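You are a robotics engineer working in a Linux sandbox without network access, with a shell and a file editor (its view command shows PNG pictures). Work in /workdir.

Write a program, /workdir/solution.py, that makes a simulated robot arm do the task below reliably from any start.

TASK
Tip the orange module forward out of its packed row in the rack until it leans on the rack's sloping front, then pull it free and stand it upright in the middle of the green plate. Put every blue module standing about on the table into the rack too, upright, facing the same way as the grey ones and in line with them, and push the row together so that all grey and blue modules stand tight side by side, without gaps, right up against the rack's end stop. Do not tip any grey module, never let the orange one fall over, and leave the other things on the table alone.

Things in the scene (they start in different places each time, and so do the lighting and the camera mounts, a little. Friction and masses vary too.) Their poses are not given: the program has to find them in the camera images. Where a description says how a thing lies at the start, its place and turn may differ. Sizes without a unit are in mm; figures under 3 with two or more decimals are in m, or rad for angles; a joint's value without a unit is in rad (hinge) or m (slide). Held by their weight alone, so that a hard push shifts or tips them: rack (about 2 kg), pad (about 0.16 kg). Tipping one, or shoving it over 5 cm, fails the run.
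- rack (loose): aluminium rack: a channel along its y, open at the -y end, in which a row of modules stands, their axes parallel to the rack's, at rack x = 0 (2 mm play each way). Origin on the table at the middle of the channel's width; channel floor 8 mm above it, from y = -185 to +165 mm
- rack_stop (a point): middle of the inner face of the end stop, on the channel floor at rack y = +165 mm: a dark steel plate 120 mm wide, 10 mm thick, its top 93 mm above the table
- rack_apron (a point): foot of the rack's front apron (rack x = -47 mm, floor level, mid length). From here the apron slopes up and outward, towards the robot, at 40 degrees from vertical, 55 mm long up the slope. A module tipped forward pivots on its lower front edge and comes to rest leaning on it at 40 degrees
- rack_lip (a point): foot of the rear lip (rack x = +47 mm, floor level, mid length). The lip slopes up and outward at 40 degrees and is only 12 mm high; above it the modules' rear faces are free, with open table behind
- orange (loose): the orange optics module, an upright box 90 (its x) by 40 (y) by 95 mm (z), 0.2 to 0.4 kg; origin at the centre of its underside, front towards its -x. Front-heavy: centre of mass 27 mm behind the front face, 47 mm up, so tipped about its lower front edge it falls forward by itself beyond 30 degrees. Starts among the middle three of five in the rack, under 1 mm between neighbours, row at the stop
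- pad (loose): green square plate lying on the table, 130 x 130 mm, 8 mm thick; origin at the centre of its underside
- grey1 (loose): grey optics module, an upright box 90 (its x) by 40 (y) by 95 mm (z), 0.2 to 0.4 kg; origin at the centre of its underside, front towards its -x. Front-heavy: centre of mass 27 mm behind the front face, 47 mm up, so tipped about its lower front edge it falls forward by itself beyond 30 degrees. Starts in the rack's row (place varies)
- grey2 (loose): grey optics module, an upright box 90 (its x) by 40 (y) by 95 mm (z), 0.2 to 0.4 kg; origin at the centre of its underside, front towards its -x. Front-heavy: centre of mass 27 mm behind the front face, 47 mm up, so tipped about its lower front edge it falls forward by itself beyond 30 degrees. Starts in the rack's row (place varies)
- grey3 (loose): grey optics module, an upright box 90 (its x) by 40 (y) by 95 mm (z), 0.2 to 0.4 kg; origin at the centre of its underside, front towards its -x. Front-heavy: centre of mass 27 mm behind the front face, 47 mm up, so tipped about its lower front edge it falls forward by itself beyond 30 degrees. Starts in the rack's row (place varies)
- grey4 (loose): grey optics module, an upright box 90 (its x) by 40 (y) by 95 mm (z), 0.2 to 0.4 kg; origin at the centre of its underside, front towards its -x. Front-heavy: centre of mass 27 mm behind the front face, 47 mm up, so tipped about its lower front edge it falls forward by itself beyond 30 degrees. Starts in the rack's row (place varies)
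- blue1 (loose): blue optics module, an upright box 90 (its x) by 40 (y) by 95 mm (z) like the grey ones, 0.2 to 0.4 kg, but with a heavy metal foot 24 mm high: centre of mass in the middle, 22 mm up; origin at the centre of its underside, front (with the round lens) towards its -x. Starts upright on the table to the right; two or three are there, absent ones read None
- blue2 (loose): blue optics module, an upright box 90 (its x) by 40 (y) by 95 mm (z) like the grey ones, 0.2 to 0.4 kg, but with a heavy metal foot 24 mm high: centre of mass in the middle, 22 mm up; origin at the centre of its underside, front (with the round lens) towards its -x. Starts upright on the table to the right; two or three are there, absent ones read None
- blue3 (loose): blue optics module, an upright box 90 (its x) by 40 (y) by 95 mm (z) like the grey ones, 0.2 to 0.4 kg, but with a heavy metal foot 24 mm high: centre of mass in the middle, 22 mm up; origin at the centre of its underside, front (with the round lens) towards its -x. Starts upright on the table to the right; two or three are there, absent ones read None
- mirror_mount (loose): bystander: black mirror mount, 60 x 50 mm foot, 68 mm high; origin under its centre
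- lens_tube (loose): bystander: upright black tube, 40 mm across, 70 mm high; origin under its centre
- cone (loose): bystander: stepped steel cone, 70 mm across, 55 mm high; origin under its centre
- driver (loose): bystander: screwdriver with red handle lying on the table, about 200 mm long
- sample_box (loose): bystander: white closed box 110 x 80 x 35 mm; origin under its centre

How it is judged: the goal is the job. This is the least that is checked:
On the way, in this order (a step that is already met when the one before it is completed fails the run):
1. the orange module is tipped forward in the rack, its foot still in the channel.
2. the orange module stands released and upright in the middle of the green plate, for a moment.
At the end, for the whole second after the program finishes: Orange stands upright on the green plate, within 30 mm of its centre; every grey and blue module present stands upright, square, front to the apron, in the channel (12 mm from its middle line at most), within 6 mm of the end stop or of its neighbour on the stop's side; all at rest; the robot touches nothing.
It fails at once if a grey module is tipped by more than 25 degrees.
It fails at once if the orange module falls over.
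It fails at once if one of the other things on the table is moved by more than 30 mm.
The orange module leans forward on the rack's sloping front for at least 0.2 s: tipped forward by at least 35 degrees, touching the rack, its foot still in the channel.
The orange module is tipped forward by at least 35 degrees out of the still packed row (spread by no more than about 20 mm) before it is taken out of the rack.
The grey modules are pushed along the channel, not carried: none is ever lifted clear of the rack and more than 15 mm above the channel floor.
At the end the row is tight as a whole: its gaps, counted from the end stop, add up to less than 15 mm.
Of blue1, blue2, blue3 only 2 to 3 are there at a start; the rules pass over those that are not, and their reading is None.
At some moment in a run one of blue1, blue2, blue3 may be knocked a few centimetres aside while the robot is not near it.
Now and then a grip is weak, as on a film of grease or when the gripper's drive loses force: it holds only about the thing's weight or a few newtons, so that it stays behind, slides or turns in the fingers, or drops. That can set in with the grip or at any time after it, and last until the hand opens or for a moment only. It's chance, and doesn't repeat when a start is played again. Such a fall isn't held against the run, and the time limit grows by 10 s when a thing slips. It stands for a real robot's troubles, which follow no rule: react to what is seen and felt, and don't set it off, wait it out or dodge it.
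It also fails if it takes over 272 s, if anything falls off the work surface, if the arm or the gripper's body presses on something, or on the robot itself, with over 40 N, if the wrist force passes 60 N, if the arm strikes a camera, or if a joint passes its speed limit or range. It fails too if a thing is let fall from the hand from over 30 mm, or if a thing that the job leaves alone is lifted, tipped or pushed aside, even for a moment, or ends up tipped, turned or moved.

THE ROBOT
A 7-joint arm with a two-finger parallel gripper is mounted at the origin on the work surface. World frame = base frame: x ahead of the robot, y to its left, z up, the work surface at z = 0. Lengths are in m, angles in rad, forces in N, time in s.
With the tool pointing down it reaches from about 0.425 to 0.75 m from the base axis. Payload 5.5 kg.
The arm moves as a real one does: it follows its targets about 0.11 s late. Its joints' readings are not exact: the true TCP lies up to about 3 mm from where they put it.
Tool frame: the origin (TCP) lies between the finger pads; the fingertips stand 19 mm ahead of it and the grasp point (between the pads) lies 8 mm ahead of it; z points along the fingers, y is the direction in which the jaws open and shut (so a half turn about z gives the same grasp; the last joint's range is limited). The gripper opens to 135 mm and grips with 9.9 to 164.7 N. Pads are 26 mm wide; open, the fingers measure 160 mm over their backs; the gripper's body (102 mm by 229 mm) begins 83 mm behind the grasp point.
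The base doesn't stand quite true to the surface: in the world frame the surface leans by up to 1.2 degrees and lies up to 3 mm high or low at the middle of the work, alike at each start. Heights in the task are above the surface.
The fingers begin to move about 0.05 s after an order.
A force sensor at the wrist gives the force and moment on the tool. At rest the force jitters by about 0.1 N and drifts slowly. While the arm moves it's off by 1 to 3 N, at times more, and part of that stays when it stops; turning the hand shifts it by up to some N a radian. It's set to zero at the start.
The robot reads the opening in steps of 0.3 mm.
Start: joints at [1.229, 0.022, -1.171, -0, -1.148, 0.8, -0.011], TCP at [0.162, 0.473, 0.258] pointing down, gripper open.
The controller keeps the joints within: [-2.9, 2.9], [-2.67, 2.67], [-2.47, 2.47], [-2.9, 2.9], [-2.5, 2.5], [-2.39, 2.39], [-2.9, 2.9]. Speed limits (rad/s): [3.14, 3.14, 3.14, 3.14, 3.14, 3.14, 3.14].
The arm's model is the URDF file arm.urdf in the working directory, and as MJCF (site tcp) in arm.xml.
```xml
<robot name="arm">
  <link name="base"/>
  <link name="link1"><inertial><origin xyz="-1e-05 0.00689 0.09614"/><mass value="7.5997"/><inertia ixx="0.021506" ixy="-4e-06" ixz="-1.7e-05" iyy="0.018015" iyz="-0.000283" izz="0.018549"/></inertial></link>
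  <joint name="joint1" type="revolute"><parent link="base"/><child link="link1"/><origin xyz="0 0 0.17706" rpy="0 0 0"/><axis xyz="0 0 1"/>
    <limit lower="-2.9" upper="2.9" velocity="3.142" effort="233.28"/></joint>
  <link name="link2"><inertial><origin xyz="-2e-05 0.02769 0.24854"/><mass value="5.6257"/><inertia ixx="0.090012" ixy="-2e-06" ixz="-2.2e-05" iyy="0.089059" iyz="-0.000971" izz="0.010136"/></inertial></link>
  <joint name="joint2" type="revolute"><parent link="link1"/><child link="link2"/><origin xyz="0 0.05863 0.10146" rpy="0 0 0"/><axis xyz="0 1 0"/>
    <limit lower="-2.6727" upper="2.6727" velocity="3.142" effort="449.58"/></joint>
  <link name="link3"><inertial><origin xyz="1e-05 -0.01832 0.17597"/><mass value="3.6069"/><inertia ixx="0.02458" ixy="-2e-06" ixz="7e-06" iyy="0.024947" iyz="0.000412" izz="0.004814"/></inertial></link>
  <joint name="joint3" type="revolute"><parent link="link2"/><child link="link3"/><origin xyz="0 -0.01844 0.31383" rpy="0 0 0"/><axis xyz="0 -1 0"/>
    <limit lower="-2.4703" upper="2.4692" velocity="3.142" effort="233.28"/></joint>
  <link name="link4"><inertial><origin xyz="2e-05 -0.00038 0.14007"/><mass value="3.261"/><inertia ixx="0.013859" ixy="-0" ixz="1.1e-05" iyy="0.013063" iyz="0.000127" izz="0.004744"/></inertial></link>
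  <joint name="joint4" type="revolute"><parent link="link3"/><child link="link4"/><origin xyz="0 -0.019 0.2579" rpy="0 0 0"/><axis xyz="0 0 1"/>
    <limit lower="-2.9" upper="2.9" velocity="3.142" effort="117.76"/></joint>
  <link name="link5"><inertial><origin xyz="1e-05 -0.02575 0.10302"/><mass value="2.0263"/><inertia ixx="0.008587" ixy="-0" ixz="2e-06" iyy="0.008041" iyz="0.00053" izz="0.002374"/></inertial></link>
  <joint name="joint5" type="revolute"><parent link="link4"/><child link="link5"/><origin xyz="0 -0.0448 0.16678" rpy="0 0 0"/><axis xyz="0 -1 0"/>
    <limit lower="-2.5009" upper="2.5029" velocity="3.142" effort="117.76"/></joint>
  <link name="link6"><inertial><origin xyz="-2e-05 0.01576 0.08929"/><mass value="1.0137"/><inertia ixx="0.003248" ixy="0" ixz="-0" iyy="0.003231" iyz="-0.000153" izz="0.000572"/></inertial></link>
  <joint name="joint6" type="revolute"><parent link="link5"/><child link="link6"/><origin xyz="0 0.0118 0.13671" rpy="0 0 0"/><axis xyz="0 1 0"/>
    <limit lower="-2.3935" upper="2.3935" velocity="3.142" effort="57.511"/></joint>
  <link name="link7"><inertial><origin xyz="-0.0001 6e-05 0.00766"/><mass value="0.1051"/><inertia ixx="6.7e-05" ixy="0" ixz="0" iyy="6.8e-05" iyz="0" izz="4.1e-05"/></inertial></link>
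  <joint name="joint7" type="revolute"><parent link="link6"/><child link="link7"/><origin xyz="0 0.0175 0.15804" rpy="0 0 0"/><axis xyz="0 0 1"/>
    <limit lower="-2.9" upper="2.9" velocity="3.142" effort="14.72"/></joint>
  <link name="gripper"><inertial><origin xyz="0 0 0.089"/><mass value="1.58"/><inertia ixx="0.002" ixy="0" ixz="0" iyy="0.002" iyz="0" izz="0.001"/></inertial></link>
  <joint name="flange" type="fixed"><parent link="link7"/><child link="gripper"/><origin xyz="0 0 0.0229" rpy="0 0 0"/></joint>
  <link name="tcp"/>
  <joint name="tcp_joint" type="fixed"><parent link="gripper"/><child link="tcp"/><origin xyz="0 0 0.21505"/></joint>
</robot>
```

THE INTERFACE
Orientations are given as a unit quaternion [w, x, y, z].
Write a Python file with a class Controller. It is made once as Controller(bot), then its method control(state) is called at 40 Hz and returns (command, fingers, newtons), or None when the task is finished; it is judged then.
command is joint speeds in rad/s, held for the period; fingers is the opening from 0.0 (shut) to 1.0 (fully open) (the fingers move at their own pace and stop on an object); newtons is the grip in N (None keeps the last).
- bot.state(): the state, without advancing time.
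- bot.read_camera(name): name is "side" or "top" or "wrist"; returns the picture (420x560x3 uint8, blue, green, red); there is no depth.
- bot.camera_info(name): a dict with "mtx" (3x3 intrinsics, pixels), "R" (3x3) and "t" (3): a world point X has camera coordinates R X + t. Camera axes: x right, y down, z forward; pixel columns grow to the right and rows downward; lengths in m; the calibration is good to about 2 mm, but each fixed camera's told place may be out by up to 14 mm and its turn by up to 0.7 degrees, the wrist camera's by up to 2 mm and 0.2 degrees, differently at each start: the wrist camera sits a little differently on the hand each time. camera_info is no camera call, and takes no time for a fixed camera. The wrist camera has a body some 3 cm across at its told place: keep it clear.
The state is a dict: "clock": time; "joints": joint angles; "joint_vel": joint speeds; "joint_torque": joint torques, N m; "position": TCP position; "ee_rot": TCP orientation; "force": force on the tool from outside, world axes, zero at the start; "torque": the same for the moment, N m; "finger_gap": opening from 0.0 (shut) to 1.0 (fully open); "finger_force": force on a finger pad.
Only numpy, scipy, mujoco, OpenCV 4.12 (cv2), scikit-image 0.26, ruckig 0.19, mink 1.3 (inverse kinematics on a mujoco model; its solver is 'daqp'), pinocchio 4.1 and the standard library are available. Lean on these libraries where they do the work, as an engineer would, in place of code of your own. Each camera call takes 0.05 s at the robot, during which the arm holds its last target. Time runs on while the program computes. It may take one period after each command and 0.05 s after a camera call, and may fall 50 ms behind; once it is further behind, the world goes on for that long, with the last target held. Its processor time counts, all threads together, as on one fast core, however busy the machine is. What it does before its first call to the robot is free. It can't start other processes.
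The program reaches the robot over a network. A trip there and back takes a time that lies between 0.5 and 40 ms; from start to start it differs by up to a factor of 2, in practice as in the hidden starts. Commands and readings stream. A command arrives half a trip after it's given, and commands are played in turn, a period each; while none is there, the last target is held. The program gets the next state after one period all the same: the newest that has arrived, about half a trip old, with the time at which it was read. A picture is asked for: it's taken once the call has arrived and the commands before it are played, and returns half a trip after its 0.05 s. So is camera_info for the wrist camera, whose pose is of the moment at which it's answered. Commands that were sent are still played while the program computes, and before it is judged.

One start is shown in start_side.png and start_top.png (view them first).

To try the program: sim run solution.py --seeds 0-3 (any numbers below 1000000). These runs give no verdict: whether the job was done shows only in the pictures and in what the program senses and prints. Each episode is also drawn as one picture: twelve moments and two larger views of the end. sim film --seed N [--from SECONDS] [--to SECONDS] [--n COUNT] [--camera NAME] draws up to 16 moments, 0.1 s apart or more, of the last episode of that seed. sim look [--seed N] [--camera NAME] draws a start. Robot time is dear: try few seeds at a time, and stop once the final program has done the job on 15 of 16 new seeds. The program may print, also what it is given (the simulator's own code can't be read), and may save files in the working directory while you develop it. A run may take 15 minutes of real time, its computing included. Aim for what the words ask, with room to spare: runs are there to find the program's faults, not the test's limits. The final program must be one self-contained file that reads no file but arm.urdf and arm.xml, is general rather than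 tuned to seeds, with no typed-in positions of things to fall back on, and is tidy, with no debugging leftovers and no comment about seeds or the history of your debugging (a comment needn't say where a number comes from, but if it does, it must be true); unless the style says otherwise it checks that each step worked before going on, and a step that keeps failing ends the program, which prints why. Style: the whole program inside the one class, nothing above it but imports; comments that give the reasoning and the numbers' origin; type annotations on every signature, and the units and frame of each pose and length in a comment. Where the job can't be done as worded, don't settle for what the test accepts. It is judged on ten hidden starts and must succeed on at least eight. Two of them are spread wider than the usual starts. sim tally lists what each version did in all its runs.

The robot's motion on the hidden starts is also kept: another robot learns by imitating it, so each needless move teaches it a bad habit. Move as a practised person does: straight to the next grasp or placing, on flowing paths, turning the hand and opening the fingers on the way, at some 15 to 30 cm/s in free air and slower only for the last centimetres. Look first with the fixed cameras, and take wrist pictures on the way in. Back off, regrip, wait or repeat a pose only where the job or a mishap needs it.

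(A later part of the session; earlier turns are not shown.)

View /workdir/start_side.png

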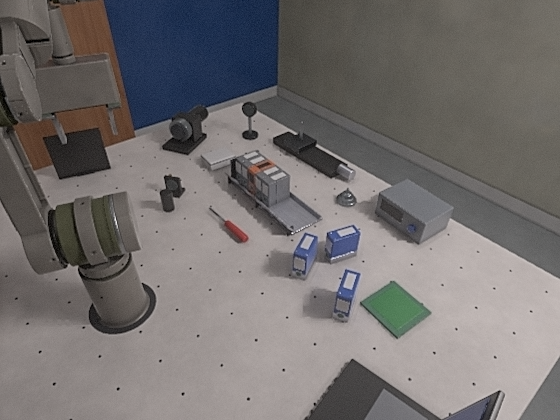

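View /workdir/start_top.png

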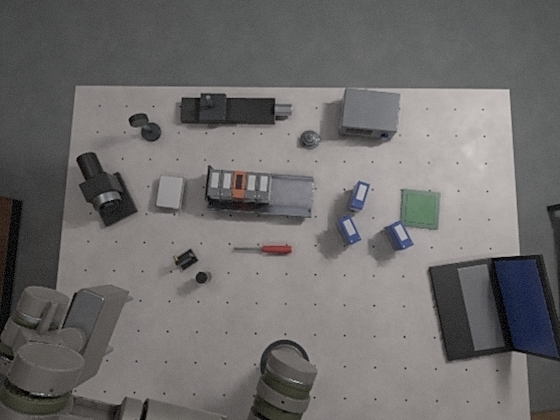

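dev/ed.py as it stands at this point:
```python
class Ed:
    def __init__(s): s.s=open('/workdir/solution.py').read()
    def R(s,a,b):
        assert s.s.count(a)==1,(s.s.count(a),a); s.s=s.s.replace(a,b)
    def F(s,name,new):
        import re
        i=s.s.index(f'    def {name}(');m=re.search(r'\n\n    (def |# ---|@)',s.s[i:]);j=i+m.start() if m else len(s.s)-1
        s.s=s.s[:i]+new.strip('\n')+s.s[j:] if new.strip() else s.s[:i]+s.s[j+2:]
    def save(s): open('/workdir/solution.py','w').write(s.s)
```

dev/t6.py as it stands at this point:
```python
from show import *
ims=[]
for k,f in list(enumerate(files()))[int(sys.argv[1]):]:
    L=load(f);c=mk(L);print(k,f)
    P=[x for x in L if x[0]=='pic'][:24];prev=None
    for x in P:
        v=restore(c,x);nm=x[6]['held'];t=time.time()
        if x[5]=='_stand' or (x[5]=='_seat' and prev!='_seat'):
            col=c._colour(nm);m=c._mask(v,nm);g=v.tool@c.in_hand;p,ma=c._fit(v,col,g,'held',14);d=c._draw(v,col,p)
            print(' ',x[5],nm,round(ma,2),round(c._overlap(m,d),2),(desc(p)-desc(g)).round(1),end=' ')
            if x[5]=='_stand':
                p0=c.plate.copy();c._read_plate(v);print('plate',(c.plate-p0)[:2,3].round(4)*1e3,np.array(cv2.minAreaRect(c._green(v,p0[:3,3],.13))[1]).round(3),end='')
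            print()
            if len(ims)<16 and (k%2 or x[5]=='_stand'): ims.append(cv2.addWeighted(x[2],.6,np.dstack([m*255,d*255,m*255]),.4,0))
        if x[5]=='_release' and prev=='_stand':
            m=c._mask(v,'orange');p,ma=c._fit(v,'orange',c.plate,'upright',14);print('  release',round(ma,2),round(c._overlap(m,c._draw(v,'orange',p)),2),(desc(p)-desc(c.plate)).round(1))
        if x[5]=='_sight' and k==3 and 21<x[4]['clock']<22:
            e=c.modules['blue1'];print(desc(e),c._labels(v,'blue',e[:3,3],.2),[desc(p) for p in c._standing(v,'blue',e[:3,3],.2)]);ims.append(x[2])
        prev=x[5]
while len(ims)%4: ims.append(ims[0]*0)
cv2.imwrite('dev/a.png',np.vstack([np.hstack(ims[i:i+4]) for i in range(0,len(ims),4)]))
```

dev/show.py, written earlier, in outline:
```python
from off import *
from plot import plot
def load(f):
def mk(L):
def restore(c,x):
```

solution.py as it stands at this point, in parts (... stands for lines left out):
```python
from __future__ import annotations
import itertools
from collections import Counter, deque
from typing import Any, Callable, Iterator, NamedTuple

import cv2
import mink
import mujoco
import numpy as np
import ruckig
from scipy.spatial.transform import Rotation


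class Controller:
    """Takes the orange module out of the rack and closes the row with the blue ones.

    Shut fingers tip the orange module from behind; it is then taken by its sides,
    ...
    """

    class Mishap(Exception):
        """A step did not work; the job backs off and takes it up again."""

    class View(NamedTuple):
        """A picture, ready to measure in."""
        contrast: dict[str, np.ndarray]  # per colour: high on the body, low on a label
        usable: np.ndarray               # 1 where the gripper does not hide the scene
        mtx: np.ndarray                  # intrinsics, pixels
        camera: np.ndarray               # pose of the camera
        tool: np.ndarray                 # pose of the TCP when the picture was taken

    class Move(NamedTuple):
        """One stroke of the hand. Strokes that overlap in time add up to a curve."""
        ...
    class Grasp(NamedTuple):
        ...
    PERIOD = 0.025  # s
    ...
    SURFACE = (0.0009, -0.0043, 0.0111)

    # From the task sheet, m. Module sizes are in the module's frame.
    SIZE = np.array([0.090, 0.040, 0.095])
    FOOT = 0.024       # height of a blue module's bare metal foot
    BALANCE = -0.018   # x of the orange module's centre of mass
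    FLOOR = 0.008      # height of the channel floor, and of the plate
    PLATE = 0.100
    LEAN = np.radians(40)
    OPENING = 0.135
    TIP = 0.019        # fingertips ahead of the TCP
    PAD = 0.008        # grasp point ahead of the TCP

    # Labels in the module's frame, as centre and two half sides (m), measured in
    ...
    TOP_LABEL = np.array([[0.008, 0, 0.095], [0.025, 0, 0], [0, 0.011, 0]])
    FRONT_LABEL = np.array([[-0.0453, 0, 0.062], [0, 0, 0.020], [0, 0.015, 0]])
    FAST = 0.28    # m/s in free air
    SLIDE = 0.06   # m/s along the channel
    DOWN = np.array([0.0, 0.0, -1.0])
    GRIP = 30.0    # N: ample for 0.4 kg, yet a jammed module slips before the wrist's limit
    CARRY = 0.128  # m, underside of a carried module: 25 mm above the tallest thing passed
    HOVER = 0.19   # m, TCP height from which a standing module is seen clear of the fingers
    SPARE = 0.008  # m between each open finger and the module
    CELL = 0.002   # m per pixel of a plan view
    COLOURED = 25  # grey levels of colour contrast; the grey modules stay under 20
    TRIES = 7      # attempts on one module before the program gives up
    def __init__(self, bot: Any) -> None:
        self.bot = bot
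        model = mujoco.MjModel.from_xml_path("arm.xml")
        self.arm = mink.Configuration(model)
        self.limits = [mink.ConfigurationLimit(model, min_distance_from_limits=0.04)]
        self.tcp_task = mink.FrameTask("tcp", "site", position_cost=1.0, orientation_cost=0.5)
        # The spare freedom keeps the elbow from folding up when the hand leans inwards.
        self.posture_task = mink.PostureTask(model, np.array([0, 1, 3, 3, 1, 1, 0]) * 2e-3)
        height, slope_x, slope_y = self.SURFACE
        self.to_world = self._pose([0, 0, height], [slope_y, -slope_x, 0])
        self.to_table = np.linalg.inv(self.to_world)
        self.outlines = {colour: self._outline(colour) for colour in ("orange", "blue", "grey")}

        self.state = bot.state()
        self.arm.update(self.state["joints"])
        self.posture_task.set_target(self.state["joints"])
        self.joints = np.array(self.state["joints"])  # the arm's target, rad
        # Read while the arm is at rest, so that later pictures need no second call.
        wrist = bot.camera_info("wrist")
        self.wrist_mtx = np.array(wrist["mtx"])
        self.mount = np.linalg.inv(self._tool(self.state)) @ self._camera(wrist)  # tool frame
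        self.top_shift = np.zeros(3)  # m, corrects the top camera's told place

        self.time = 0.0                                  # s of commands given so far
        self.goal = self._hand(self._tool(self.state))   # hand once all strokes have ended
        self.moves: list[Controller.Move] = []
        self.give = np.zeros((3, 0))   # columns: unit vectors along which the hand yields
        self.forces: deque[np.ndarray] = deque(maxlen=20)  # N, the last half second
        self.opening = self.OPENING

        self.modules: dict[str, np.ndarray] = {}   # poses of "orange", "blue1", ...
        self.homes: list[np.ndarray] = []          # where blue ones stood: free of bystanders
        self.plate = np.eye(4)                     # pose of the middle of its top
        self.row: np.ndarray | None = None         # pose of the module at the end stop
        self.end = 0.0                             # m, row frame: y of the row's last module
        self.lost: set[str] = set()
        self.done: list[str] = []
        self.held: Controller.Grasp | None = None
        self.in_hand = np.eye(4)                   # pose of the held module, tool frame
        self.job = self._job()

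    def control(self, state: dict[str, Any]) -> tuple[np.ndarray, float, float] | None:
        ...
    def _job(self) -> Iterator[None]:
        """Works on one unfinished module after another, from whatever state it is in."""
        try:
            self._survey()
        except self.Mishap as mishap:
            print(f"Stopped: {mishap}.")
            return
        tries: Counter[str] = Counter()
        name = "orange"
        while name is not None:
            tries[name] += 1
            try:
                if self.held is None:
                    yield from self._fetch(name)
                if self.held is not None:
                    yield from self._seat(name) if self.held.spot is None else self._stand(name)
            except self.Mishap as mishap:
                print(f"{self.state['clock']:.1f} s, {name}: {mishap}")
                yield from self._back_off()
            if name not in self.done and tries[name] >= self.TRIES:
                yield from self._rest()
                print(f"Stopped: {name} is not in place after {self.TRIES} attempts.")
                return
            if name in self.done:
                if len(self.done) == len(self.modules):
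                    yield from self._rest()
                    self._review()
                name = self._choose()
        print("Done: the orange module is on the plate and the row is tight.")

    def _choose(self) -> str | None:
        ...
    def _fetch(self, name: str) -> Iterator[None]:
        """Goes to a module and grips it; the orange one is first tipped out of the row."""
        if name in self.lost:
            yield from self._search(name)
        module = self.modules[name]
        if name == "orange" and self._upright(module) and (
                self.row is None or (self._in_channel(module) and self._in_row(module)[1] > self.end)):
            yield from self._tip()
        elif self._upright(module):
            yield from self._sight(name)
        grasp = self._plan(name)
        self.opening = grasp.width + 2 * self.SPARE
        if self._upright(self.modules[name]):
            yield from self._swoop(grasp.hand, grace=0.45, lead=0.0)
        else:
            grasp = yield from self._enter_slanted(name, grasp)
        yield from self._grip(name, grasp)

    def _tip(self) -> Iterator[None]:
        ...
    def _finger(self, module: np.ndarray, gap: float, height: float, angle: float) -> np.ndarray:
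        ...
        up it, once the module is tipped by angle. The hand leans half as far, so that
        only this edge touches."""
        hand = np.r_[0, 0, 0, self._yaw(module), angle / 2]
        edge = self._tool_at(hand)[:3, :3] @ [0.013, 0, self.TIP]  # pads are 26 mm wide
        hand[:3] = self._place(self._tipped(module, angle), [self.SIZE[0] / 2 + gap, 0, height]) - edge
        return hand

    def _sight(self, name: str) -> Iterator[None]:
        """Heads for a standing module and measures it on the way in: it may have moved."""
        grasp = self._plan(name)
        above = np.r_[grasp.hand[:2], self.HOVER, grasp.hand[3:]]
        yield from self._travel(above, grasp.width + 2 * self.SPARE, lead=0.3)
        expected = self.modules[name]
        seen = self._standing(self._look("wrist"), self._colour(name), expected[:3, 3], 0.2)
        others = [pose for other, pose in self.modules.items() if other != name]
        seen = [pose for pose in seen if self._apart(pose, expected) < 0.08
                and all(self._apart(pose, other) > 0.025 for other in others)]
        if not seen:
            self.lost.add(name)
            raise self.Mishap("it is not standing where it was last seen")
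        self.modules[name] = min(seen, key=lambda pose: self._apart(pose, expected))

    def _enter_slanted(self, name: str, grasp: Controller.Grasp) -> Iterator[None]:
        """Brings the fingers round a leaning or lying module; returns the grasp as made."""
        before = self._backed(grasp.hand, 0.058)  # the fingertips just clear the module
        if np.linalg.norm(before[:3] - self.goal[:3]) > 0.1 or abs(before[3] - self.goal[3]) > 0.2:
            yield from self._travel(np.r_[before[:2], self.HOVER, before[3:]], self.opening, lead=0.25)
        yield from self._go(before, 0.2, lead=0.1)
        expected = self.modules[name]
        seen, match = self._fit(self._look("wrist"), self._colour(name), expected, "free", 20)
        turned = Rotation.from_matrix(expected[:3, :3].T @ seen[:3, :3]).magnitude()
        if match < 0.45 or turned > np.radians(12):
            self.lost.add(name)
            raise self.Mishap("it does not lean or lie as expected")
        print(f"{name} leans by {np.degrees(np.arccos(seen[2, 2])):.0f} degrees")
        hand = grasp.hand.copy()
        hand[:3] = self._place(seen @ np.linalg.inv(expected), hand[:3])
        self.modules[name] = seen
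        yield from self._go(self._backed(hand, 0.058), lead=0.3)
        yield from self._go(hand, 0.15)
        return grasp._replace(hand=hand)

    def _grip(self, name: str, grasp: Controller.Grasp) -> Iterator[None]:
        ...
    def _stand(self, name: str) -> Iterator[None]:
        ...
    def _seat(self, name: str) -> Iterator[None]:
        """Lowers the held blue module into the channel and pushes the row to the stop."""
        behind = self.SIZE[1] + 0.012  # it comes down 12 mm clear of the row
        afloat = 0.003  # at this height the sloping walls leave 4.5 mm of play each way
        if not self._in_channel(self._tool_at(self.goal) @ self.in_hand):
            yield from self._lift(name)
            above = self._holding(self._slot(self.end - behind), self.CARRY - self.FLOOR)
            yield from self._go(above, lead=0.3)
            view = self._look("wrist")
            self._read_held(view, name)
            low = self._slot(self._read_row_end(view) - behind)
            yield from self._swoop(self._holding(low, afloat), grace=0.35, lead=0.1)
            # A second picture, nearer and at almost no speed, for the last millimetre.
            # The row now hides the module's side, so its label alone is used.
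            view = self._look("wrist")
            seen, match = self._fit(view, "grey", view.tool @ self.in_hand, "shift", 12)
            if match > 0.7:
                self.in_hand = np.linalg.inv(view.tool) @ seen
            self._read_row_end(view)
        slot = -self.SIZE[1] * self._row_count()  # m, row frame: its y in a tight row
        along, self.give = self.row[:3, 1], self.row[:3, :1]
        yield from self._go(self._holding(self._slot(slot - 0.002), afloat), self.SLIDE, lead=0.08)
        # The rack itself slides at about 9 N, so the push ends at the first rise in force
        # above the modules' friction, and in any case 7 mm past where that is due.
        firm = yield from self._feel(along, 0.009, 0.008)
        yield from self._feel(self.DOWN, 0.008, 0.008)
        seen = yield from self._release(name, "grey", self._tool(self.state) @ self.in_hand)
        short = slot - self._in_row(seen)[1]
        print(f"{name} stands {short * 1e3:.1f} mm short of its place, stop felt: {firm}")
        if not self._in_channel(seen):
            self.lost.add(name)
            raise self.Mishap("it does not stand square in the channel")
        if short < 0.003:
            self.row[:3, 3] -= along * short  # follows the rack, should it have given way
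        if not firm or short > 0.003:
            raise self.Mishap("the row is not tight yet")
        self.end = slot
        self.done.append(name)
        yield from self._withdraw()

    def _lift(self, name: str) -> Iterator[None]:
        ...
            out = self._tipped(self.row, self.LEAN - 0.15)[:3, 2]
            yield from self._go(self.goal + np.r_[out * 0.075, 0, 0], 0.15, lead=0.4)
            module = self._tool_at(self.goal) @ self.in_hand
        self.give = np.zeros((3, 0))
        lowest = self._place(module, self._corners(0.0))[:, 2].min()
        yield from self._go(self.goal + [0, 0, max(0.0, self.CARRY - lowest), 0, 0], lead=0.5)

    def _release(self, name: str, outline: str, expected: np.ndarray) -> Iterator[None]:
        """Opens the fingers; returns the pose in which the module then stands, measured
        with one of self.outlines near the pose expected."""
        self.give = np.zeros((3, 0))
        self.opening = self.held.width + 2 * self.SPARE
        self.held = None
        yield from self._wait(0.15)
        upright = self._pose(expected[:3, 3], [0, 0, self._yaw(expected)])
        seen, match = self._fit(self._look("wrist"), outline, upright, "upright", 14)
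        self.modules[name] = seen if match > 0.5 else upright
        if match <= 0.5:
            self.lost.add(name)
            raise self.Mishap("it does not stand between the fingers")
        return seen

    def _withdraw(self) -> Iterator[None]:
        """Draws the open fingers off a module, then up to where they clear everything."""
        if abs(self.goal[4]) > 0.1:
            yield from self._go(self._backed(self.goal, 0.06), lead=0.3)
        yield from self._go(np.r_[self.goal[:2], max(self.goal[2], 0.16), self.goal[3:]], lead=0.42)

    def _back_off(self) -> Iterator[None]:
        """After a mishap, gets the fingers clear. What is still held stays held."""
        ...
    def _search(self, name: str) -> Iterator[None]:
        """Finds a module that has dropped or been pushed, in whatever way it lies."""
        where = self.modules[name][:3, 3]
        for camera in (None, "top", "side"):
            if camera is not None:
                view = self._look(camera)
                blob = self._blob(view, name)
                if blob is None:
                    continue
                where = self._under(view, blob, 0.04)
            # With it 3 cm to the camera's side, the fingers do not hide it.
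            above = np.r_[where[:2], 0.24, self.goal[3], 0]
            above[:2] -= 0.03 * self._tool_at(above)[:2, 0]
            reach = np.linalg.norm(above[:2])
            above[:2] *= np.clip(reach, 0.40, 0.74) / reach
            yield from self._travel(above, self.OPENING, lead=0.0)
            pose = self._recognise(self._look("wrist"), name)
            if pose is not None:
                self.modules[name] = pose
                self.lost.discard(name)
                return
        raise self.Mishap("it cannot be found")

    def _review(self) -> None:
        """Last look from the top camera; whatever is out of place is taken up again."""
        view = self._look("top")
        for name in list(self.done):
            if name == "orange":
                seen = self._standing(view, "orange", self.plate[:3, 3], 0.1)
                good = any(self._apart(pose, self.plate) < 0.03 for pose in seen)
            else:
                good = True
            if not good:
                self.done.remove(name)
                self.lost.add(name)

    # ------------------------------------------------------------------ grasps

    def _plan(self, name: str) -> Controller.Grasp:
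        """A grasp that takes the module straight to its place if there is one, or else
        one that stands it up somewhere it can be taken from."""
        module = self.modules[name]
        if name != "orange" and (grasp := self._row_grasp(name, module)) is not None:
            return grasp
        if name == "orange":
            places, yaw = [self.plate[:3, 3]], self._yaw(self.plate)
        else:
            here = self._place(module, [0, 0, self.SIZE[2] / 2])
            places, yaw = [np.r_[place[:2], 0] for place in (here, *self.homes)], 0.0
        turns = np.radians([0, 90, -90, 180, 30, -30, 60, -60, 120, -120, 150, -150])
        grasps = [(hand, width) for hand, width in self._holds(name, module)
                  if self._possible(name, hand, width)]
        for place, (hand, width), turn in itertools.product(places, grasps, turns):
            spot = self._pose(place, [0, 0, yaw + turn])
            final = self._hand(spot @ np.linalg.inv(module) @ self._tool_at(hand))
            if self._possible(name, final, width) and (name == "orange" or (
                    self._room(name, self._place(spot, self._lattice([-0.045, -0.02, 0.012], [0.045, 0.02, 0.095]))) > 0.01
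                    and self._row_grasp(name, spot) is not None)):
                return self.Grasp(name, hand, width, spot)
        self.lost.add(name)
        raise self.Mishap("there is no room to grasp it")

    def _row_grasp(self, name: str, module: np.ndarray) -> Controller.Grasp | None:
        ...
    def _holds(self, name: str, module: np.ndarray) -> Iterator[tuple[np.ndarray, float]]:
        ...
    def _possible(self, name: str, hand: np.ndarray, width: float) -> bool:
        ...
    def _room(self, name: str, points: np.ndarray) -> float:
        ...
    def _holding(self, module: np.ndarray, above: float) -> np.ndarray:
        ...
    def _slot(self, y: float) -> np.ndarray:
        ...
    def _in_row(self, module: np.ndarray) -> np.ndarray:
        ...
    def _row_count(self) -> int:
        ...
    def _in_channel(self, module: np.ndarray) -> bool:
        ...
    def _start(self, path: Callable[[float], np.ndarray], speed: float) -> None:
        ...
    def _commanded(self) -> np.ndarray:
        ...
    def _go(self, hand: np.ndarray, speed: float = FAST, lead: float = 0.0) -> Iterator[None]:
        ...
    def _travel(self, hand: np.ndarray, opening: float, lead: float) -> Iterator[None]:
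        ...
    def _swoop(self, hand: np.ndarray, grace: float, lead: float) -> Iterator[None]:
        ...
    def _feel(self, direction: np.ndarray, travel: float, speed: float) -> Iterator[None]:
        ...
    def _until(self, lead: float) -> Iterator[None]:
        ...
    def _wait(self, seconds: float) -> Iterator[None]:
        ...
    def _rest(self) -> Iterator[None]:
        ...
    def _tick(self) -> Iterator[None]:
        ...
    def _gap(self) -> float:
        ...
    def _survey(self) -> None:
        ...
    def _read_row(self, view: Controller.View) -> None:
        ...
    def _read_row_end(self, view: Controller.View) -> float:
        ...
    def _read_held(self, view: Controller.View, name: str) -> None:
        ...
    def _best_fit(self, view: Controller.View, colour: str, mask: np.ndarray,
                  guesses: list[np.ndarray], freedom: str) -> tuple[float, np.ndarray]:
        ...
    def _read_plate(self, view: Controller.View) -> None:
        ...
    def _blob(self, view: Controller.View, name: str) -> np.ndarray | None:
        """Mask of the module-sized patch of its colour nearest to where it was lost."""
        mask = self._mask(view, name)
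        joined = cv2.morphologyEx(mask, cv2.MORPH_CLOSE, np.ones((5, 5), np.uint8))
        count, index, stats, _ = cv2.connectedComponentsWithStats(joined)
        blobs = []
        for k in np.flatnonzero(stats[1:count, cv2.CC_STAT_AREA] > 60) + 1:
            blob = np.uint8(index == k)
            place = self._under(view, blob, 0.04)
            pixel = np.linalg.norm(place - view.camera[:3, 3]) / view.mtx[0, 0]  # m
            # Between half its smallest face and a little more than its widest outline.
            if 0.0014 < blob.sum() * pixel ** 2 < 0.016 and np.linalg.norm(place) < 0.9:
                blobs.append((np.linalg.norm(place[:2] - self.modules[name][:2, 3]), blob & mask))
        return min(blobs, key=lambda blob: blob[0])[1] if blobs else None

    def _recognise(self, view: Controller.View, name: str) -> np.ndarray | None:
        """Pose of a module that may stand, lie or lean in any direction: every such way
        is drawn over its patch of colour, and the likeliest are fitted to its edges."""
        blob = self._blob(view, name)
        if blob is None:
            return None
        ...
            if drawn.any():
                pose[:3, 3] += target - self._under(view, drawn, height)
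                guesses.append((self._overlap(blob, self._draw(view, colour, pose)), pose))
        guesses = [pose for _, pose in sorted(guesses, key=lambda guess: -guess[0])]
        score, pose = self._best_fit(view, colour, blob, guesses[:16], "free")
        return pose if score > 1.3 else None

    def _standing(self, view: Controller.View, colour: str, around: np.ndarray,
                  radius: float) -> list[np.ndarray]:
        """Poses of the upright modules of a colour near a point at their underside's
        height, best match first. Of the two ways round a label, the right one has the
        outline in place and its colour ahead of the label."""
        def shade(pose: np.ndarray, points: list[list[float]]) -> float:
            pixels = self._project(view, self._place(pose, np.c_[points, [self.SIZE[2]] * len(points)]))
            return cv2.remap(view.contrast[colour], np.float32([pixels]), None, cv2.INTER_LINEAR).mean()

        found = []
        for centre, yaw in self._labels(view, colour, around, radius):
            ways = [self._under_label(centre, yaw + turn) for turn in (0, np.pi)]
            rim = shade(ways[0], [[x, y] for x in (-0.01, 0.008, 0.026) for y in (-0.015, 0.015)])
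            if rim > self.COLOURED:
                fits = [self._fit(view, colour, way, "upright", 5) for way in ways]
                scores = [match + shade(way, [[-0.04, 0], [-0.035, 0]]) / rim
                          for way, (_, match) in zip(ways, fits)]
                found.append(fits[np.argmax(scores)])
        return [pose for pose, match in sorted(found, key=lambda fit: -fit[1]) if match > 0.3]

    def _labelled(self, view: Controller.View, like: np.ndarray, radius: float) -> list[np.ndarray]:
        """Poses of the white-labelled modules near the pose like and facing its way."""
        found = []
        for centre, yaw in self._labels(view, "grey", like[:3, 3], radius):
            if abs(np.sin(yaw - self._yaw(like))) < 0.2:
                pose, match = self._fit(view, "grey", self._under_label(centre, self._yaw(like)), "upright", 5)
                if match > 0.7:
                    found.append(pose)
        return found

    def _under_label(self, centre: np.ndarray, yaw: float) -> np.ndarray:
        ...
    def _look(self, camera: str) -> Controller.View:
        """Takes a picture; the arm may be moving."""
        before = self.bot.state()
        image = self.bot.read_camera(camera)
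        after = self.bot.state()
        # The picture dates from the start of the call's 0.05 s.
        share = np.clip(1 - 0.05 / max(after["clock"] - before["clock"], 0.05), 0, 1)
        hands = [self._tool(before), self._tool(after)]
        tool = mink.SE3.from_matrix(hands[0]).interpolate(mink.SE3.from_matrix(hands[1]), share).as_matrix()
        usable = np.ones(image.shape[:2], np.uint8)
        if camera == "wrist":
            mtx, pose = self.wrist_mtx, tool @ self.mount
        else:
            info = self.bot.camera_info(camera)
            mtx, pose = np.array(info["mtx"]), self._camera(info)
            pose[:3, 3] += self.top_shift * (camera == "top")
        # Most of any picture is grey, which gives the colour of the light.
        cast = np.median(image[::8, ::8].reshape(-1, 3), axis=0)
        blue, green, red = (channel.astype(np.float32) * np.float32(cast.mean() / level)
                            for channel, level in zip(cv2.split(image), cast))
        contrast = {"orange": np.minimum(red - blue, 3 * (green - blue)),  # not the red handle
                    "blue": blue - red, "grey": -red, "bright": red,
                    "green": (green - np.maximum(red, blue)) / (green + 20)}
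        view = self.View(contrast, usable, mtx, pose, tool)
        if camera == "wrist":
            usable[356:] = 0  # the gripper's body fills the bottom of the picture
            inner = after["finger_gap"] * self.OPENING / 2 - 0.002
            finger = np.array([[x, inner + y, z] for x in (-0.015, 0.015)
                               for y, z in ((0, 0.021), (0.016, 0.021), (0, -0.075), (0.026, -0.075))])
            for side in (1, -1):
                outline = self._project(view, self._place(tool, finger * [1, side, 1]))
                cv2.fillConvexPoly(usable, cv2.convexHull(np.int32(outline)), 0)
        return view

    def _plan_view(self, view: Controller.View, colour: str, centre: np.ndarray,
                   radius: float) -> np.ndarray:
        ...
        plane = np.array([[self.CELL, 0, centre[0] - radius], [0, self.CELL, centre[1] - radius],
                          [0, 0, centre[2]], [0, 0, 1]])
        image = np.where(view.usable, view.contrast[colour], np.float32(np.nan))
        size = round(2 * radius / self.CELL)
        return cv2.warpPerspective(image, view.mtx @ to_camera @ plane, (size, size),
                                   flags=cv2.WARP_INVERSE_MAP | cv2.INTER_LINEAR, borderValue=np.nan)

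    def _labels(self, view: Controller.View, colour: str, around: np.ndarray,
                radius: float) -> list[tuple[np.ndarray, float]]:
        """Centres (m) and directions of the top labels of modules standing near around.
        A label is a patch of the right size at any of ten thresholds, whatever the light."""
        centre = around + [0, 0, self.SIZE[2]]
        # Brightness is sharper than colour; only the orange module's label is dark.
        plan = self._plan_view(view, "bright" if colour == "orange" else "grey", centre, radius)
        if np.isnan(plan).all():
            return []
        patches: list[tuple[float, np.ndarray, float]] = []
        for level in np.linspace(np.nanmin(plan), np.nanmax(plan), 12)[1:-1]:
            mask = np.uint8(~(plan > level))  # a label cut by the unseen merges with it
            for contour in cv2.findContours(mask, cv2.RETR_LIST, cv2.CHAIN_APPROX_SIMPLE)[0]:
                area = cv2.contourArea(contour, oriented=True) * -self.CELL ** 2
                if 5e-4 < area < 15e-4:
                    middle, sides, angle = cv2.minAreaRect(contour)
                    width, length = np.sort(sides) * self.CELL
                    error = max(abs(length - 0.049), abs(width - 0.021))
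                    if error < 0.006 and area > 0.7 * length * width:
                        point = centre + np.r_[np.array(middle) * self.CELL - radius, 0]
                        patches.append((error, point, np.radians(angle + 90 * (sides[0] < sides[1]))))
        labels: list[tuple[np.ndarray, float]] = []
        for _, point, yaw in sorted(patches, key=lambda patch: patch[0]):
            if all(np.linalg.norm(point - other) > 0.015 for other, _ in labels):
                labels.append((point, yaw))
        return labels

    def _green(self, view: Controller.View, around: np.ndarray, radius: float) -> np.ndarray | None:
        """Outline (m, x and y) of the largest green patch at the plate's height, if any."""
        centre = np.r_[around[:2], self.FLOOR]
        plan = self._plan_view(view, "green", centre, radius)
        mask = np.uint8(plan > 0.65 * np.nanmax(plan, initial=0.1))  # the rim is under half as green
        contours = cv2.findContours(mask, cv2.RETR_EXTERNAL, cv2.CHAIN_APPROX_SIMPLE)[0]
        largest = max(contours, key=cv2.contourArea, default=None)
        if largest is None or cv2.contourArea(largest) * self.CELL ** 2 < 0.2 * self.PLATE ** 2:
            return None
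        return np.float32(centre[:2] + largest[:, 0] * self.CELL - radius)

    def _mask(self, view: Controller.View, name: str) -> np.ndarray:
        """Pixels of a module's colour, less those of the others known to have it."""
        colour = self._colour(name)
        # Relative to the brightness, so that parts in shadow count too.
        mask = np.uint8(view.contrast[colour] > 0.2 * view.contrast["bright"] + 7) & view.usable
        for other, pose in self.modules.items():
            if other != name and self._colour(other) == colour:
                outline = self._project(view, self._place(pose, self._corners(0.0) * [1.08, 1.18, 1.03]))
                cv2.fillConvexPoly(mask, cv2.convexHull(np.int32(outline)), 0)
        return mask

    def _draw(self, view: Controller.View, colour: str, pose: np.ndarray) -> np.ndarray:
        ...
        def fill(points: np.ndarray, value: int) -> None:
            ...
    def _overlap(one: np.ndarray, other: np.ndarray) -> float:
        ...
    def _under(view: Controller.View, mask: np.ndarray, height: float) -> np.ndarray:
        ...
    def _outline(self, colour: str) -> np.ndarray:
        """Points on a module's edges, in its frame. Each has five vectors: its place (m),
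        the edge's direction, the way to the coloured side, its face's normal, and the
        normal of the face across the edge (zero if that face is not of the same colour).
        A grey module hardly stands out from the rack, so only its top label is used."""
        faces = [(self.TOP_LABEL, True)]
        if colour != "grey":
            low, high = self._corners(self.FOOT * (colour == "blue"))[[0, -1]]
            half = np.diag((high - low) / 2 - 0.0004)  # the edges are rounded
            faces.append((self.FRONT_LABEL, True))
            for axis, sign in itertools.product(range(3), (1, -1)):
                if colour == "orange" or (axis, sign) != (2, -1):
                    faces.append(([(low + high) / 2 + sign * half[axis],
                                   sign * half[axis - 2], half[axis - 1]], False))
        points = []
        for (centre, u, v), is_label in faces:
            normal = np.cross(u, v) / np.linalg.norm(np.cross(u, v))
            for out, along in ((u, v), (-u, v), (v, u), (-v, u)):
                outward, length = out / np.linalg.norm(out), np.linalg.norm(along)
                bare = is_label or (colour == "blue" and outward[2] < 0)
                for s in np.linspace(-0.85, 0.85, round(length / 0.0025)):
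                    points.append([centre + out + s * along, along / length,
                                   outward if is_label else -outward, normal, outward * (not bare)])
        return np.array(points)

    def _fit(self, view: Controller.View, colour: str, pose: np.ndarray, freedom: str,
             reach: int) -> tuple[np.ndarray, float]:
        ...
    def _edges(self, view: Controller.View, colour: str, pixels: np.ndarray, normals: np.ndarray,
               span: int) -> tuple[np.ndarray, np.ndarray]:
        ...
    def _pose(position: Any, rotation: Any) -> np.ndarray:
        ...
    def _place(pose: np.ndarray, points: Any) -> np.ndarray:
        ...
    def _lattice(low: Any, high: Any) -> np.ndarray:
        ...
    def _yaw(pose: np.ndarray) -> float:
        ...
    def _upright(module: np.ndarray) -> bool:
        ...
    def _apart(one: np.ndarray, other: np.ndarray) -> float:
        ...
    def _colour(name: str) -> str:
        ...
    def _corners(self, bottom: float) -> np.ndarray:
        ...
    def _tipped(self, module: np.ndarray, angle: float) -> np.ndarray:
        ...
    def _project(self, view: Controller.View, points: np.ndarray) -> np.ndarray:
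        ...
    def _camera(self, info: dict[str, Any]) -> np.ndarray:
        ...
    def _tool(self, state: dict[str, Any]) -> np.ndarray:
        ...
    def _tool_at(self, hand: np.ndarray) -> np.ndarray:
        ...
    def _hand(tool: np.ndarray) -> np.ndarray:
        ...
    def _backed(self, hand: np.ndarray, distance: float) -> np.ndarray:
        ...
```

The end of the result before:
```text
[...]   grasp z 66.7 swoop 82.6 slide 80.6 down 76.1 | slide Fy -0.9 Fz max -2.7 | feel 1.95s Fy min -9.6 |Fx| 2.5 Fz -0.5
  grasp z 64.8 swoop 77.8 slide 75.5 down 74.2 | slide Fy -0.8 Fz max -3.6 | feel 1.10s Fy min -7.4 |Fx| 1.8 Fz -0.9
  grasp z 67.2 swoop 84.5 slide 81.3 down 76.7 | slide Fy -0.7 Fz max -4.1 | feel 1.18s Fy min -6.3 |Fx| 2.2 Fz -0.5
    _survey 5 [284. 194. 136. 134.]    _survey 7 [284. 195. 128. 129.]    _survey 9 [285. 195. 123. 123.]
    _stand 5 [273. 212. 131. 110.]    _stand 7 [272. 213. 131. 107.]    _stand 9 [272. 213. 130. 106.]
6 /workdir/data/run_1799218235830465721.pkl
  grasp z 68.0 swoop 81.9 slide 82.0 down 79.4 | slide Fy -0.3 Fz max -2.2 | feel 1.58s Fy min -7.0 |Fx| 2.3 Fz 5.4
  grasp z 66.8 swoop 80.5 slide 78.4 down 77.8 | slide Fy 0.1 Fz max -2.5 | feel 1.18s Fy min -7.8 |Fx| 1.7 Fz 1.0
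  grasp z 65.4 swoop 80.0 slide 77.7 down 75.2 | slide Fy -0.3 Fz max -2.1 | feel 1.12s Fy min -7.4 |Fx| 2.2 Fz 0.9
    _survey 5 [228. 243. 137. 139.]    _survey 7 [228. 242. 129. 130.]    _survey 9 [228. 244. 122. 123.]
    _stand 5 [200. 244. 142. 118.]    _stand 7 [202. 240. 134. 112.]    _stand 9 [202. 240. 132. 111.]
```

```bash
cd /workdir; cat > dev/e6.py <<'E'
from ed import Ed
e=Ed();R=e.R;F=e.F
s=e.s;i=s.index('        contrast = {"orange"');j=s.index('        view = self.View(')
e.s=s[:i]+'''        contrast = {"orange": red - blue, "blue": blue - red, "yellow": green - blue,
                    "green": green - np.maximum(red, blue), "white": -red, "black": red}
'''+s[j:]
R('''        contrast: dict[str, np.ndarray]  # per colour: high on the body, low on a label
''','''        # Grey levels. Under a colour's name: how much of it there is. Under "white" and
        # "black": brightness, signed so that a label of that shade is low.
        contrast: dict[str, np.ndarray]
''')
R('for colour in ("orange", "blue", "grey")}','for colour in ("orange", "blue", "white", "black")}')
R('self._fit(view, "grey", view.tool','self._fit(view, "white", view.tool')
R('self._release(name, "grey",','self._release(name, "white",')
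R('self._labels(view, "grey", like','self._labels(view, "white", like')
R('self._fit(view, "grey", self._under','self._fit(view, "white", self._under')
R('''        # Brightness is sharper than colour; only the orange module's label is dark.
        plan = self._plan_view(view, "bright" if colour == "orange" else "grey", centre, radius)''','''        plan = self._plan_view(view, shade, centre, radius)''')
R("def _labels(self, view: Controller.View, colour: str,","def _labels(self, view: Controller.View, shade: str,")
R('''        A grey module hardly stands out from the rack, so only its top label is used."""''','''        "white" and "black" stand for the top label alone."""''')
R('if colour != "grey":','if colour in ("orange", "blue"):')
R('0.2 * view.contrast["bright"] + 7','0.16 * view.contrast["black"] + 6')
R("mask = np.uint8(plan > 0.65 * np.nanmax(plan, initial=0.1))  # the rim is under half as green","""# The plate's dull rim is about 13 grey levels greener than the table.
        mask = cv2.morphologyEx(np.uint8(plan > 7), cv2.MORPH_OPEN, np.ones((3, 3), np.uint8))""")
R("PLATE = 0.100","PLATE = 0.130")
F('_standing','''
    def _standing(self, view: Controller.View, colour: str, around: np.ndarray,
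                  radius: float) -> list[np.ndarray]:
        """Poses of the upright modules of a colour near a point at their underside's
        height, best match first. Of the two ways round a label, the right one has the
        outline in place and its colour ahead of the label. The pose is then taken from
        the label alone, since brightness is sharper than colour in these cameras."""
        def tint(pose: np.ndarray, points: list[list[float]]) -> float:
            """Mean colour at points (m, module frame) of the top face."""
            pixels = self._project(view, self._place(pose, [[*p, self.SIZE[2]] for p in points]))
            return cv2.remap(view.contrast[colour], np.float32([pixels]), None, cv2.INTER_LINEAR).mean()

        shade = "black" if colour == "orange" else "white"
        found = []
        for centre, yaw in self._labels(view, shade, around, radius):
            ways = [self._under_label(centre, yaw + turn) for turn in (0, np.pi)]
            rim = tint(ways[0], [[x, y] for x in (-0.01, 0.008, 0.026) for y in (-0.015, 0.015)])
            if rim > self.COLOURED:
                matches = [self._fit(view, colour, way, "upright", 5)[1] for way in ways]
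                ahead = [tint(way, [[-0.04, 0], [-0.035, 0]]) / rim for way in ways]
                best = np.argmax(np.add(matches, ahead))
                if matches[best] > 0.3:
                    found.append((matches[best], self._fit(view, shade, ways[best], "upright", 5)[0]))
        return [pose for _, pose in sorted(found, key=lambda fit: -fit[0])]
''')
F('_sight','''
    def _sight(self, name: str) -> Iterator[None]:
        """Heads for a standing module, and on the way in measures it and its neighbours
        of the same colour: any of them may have been knocked."""
        grasp = self._plan(name)
        above = np.r_[grasp.hand[:2], self.HOVER, grasp.hand[3:]]
        yield from self._travel(above, grasp.width + 2 * self.SPARE, lead=0.3)
        view, colour, expected = self._look("wrist"), self._colour(name), self.modules[name]
        seen = self._standing(view, colour, expected[:3, 3], 0.2)
        names = [other for other in self.modules if self._colour(other) == colour]
        apart = np.array([[self._apart(self.modules[other], pose) for pose in seen] for other in names])
        unseen = [other for other in names if other not in self.done
                  and self._apart(self.modules[other], expected) < 0.16]
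        for i, k in zip(*linear_sum_assignment(apart)):
            if apart[i, k] < 0.09 and names[i] not in self.done:
                self.modules[names[i]] = seen[k]
                unseen = [other for other in unseen if other != names[i]]
        for other in unseen:  # a finger or the picture's edge cuts its label
            pose, match = self._fit(view, colour, self.modules[other], "upright", 14)
            if match < 0.7:
                pose = self._recognise(view, other, upright=True)
            if pose is not None and self._apart(pose, self.modules[other]) < 0.09:
                self.modules[other] = pose
            elif other == name:
                self.lost.add(name)
                raise self.Mishap("it is not standing where it was last seen")
''')
R("from scipy.spatial","from scipy.optimize import linear_sum_assignment\nfrom scipy.spatial")
F('_recognise','''
    def _recognise(self, view: Controller.View, name: str, upright: bool = False) -> np.ndarray | None:
        """Pose of a module that may stand or, unless upright, lie or lean in any direction:
        each way is drawn over its patch of colour, and the likeliest are fitted to its edges."""
        blob = self._blob(view, name)
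        if blob is None:
            return None
        colour, middle = self._colour(name), self._pose([0, 0, -self.SIZE[2] / 2], [0, 0, 0])
        rests = [np.zeros(3)]
        if not upright:
            rests += [np.radians(angle) * axis for angle in (-90, -45, 45, 90) for axis in np.eye(3)[:2]]
        guesses, pixel = [], self._middle(blob)
        for rest, yaw in itertools.product(rests, np.radians(np.arange(0, 360, 15))):
            pose = self._pose([0, 0, 0], [0, 0, yaw]) @ self._pose([0, 0, 0], rest) @ middle
            height = -self._place(pose, self._corners(0.0))[:, 2].min()
            target = self._under(view, pixel, height)
            pose[:3, 3] += target
            for _ in range(3 if upright else 1):  # lines up the middles of the visible parts
                if (drawn := self._draw(view, colour, pose)).any():
                    pose[:3, 3] += target - self._under(view, self._middle(drawn), height)
            guesses.append(pose)
        guesses.sort(key=lambda pose: -self._overlap(blob, self._draw(view, colour, pose)))
        score, pose = self._best_fit(view, colour, blob, guesses[:4 if upright else 16],
                                     "upright" if upright else "free")
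        return pose if score > 1.3 else None
''')
F('_under','''
    def _middle(mask: np.ndarray) -> np.ndarray:
        """Centroid of a mask, pixels."""
        left, top, width, height = cv2.boundingRect(mask)
        moments = cv2.moments(mask[top:top + height, left:left + width], binaryImage=True)
        return np.array([moments["m10"], moments["m01"]]) / moments["m00"] + [left, top]

    @staticmethod
    def _under(view: Controller.View, pixel: np.ndarray, height: float) -> np.ndarray:
        """The point (m) at a height that is seen at a pixel."""
        ray = view.camera[:3, :3] @ np.linalg.solve(view.mtx, np.r_[pixel, 1])
        return view.camera[:3, 3] + ray * (height - view.camera[2, 3]) / ray[2]
''')
R("where = self._under(view, blob, 0.04)","where = self._under(view, self._middle(blob), 0.04)")
R('''            place = self._under(view, blob, 0.04)
''','''            if name == "orange" and (cv2.mean(view.contrast["yellow"], blob)[0]
                                     < 0.1 * cv2.mean(view.contrast["orange"], blob)[0]):
                continue  # red, not orange: the screwdriver's handle
            place = self._under(view, self._middle(blob), 0.04)
''')
R('''        firm = yield from self._feel(along, 0.009, 0.008)
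''','''        firm = yield from self._feel(along, 0.009, 0.008)
        self.goal[:3] -= along * 0.0003  # slack, or rubbing on the row would feel like the floor
''')
F('_release','''
    def _release(self, name: str, outline: str, expected: np.ndarray) -> Iterator[None]:
        """Opens the fingers; returns the pose in which the module then stands, measured
        with one of self.outlines near the pose expected."""
        self.give = np.zeros((3, 0))
        self.opening = self.held.width + 2 * self.SPARE
        self.held = None
        self.modules[name] = self._pose(expected[:3, 3], [0, 0, self._yaw(expected)])
        yield from self._wait(0.15)
        view = self._look("wrist")
        seen, match = self._fit(view, outline, self.modules[name], "upright", 14)
        overlap = self._overlap(self._mask(view, name), self._draw(view, self._colour(name), seen))
        if match < 0.6 or (outline == "orange" and overlap < 0.6):
            self.lost.add(name)
            raise self.Mishap("it does not stand between the fingers")
        self.modules[name] = seen
        return seen
''')
F('_review','''
    def _review(self) -> None:
        """A last look at the row and the table; whatever is amiss is taken up again."""
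        wrist, top = self._look("wrist"), self._look("top")
        seated = self._labelled(wrist, self._slot(self.end), 0.13)
        orange = self._standing(top, "orange", self.plate[:3, 3], 0.1)
        for name, pose in self.modules.items():
            # The top camera is good to about 1 cm once corrected.
            seen, slack = (orange, 0.02) if name == "orange" else (seated, 0.005)
            if not any(self._apart(pose, other) < slack for other in seen):
                print(f"{name} is no longer seen where it was put")
                self.done.remove(name)
                self.lost.add(name)
''')
R('''        name = "orange"
        while name''','''        name, reviewed = "orange", False
        while name''')
R('''                    yield from self._rest()
                    self._review()
''','''                    yield from self._rest()
                    if not reviewed:
                        self._review()
                    reviewed = True
''')
R('''        module = self.modules[name]
        if name == "orange" and self._upright(module) and (''','''        module = self.modules[name]
        if name == "orange" and self._upright(module) and self._apart(module, self.plate) < 0.01:
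            self.done.append(name)
            return
        if name == "orange" and self._upright(module) and (''')
R('''        expected = self.modules[name]
        seen, match = self._fit(self._look("wrist"), self._colour(name), expected, "free", 20)
        turned = Rotation.from_matrix(expected[:3, :3].T @ seen[:3, :3]).magnitude()
        if match < 0.45 or turned > np.radians(12):
            self.lost.add(name)
            raise self.Mishap("it does not lean or lie as expected")
''','''        view, expected = self._look("wrist"), self.modules[name]
        seen, match = self._fit(view, self._colour(name), expected, "free", 20)
        if match < 0.5 or (expected[2, 2] < 0.5 and match < 0.85):
            # From above, a lying module's top and underside can look alike; from here not.
            seen = self._recognise(view, name)
        if seen is None:
            self.lost.add(name)
            raise self.Mishap("it is not seen from the side")
        self.modules[name] = seen
        if (seen[:3, 2] @ expected[:3, 2] < np.cos(np.radians(12))
                or np.abs(self._tool_at(grasp.hand)[:3, 1] @ seen[:3, :2]).max() < np.cos(np.radians(10))):
            raise self.Mishap("it does not lean or lie as expected")
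''')
R('''        hand[:3] = self._place(seen @ np.linalg.inv(expected), hand[:3])
        self.modules[name] = seen
''','''        depth = self._place(np.linalg.inv(expected), hand[:3])[2]
        hand[:3] += self._place(seen, [0, 0, depth]) - self._place(expected, [0, 0, depth])
''')
e.save()
E
python dev/e6.py; sed -i "s/if x\[5\]=='_sight' and k==3.*/if 0:/" dev/t6.py; cat >> dev/t6.py <<'E'
L=load(files()[3]);c=mk(L)
for x in [x for x in L if x[0]=='pic'][:24]:
    v=restore(c,x)
    if x[5]=='_sight':
        print([desc(p) for p in c._standing(v,'blue',np.r_[v.tool[:2,3],0],.2)])
        if 21<x[4]['clock']<22: t=time.time();print('rec',desc(c._recognise(v,'blue1',True)),time.time()-t)
    if x[5]=='_search':
        t=time.time();print('search',desc(c._recognise(v,'blue1' if x[4]['clock']<30 else 'orange')),time.time()-t)
E
python dev/t6.py 2
cat > dev/t8.py <<'E'
from show import *
L=load(files()[3])
for i in range(5,int(sys.argv[1])):
    c=mk(L);c.bot.im=cv2.imread(f'pics/look_{i}.png')
    try: c._survey();print(i,[(k,*desc(p)[[0,1,3]].round().astype(int).tolist()) for k,p in c.modules.items()],desc(c.plate)[[0,1,3]])
    except Exception as e: print(i,e)
E
python dev/t8.py 17
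```

```text
2 /workdir/data/run_1799218082520227829.pkl
  _stand orange 1.0 0.86 [-0.2 -1.3 -3.2  0.  -1.4] plate [ 0.4 -2.3] [0.128 0.128]
  release 1.0 0.87 [ 0.9 -0.2 -0.4 -0.1  0. ]
  _seat blue1 1.0 0.97 [-1.5  0.1  0.7  0.  -0.1] 
  _seat blue2 1.0 0.96 [-1.5  1.4  2.2  0.  -0.2] 
3 /workdir/data/run_1799218235407951326.pkl
  _stand orange 0.7 0.74 [ 1.7 -0.6 -3.4  0.   0.4] plate [0. 0.] [0.106 0.087]
  release 0.86 0.37 [-0.7 -2.6  5.7 -0.1  0. ]
  _seat blue3 0.92 0.81 [-0.2  0.   3.2  0.   0.3] 
  _seat blue1 0.83 0.9 [-0.2  0.5  3.1  0.   0. ] 
  _seat blue2 0.95 0.95 [-0.2  1.   3.8  0.   0.1] 
4 /workdir/data/run_1799218235419001115.pkl
  _stand orange 0.96 0.82 [-1.3  1.  -0.7  0.1 -1.8] plate [-0.3 -1.1] [0.13  0.121]
  release 0.96 0.84 [ 0.3 -0.3 -1.2 -0.3  0. ]
  _seat blue2 0.94 0.98 [0.4 0.3 3.6 0.  0.2] 
  _seat blue3 0.98 0.98 [ 0.3 -2.6  6.1  0.   0.5] 
  _seat blue1 0.97 0.98 [ 0.2 -2.8  4.2  0.   0.3] 
5 /workdir/data/run_1799218235722460048.pkl
  _stand orange 0.87 0.83 [-3.   0.9  0.3  0.  -1.4] plate [1.2 5.6] [0.13 0.11]
  release 0.8 0.44 [-0.5 -4.   2.1  0.3  0. ]
  _seat blue1 0.95 0.98 [ 0.  -0.4  3.2  0.   0.2] 
  _seat blue3 0.95 0.98 [ 0.  -0.1  6.   0.   0.3] 
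  _seat blue2 0.94 0.97 [ 0.  -1.2  3.1  0.   0.3] 
6 /workdir/data/run_1799218235830465721.pkl
  _stand orange 1.0 0.85 [-1.3  1.9 -1.3  0.  -1.3] plate [0.5 1.7] [0.133 0.113]
  release 0.99 0.85 [ 0.7 -1.3  0.2 -0.7  0. ]
  _seat blue1 0.93 0.97 [ 1.1 -0.5 -0.8  0.   0.7] 
  _seat blue2 1.0 0.98 [ 1.2 -0.3  1.2  0.   0.3] 
  _seat blue3 0.95 0.97 [ 0.9 -0.7  5.7  0.   0.5] 
[array([ 566.2, -255.8,    3.2,  -13.6,    0. ])]
[]
rec [ 470.8 -142.2   -0.2   10.2    0. ] 0.10140848159790039
search [ 470.6 -142.2    1.6   10.2    0.7] 0.38900041580200195
[array([ 471.1, -141.9,    2.3,   10.4,    0. ])]
[array([ 349. , -318.2,    1. ,  -25.9,    0. ])]
search [ 534.4 -382.2    7.8  -13.9    0.6] 0.38408637046813965
[]
search [ 532.7 -381.6   10.5  -13.8    1.3] 0.37896084785461426
[]
5 [('orange', 604, 211, -8), ('blue1', 395, -228, -1), ('blue2', 655, -245, 1)] [ 525.1 -341.2  -15.9]
6 [('orange', 542, 139, 0), ('blue1', 404, -212, 11), ('blue2', 492, -331, -10), ('blue3', 614, -233, 4)] [ 591.1 -411.2  -13.2]
7 [('orange', 621, 160, -8), ('blue1', 368, -392, -10), ('blue2', 386, -216, 18)] [ 549.4 -409.7  -11.8]
8 [('orange', 634, 110, -2), ('blue1', 383, -242, -9), ('blue2', 374, -330, 4), ('blue3', 599, -198, 13)] [ 574.9 -419.   -15.3]
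9 the top camera does not show the modules and the plate
10 [('orange', 603, 170, -6), ('blue1', 402, -195, -16), ('blue2', 442, -338, -10), ('blue3', 595, -299, -10)] [ 474.1 -457.5    9. ]
11 [('orange', 595, 222, 3), ('blue1', 382, -172, -6), ('blue2', 525, -223, 9)] [ 595.7 -345.9   -5.7]
12 [('orange', 585, 130, 6), ('blue1', 393, -302, -13), ('blue2', 410, -194, 7), ('blue3', 650, -247, -10)] [ 549.1 -371.4   15.5]
13 [('orange', 630, 182, -8), ('blue1', 405, -168, 4), ('blue2', 597, -263, 2)] [ 558.  -425.3    8.7]
14 [('orange', 560, 197, -7), ('blue1', 368, -233, -10), ('blue2', 545, -210, -27)] [ 580.5 -428.2  -12.4]
15 [('orange', 520, 166, -5), ('blue1', 398, -142, 10), ('blue2', 345, -307, -26), ('blue3', 562, -247, -14)] [ 561.4 -376.5  -13.5]
16 [('orange', 546, 152, -3), ('blue1', 388, -269, -5), ('blue2', 445, -191, 8), ('blue3', 615, -237, 19)] [ 519.8 -365.7  -16.3]
```

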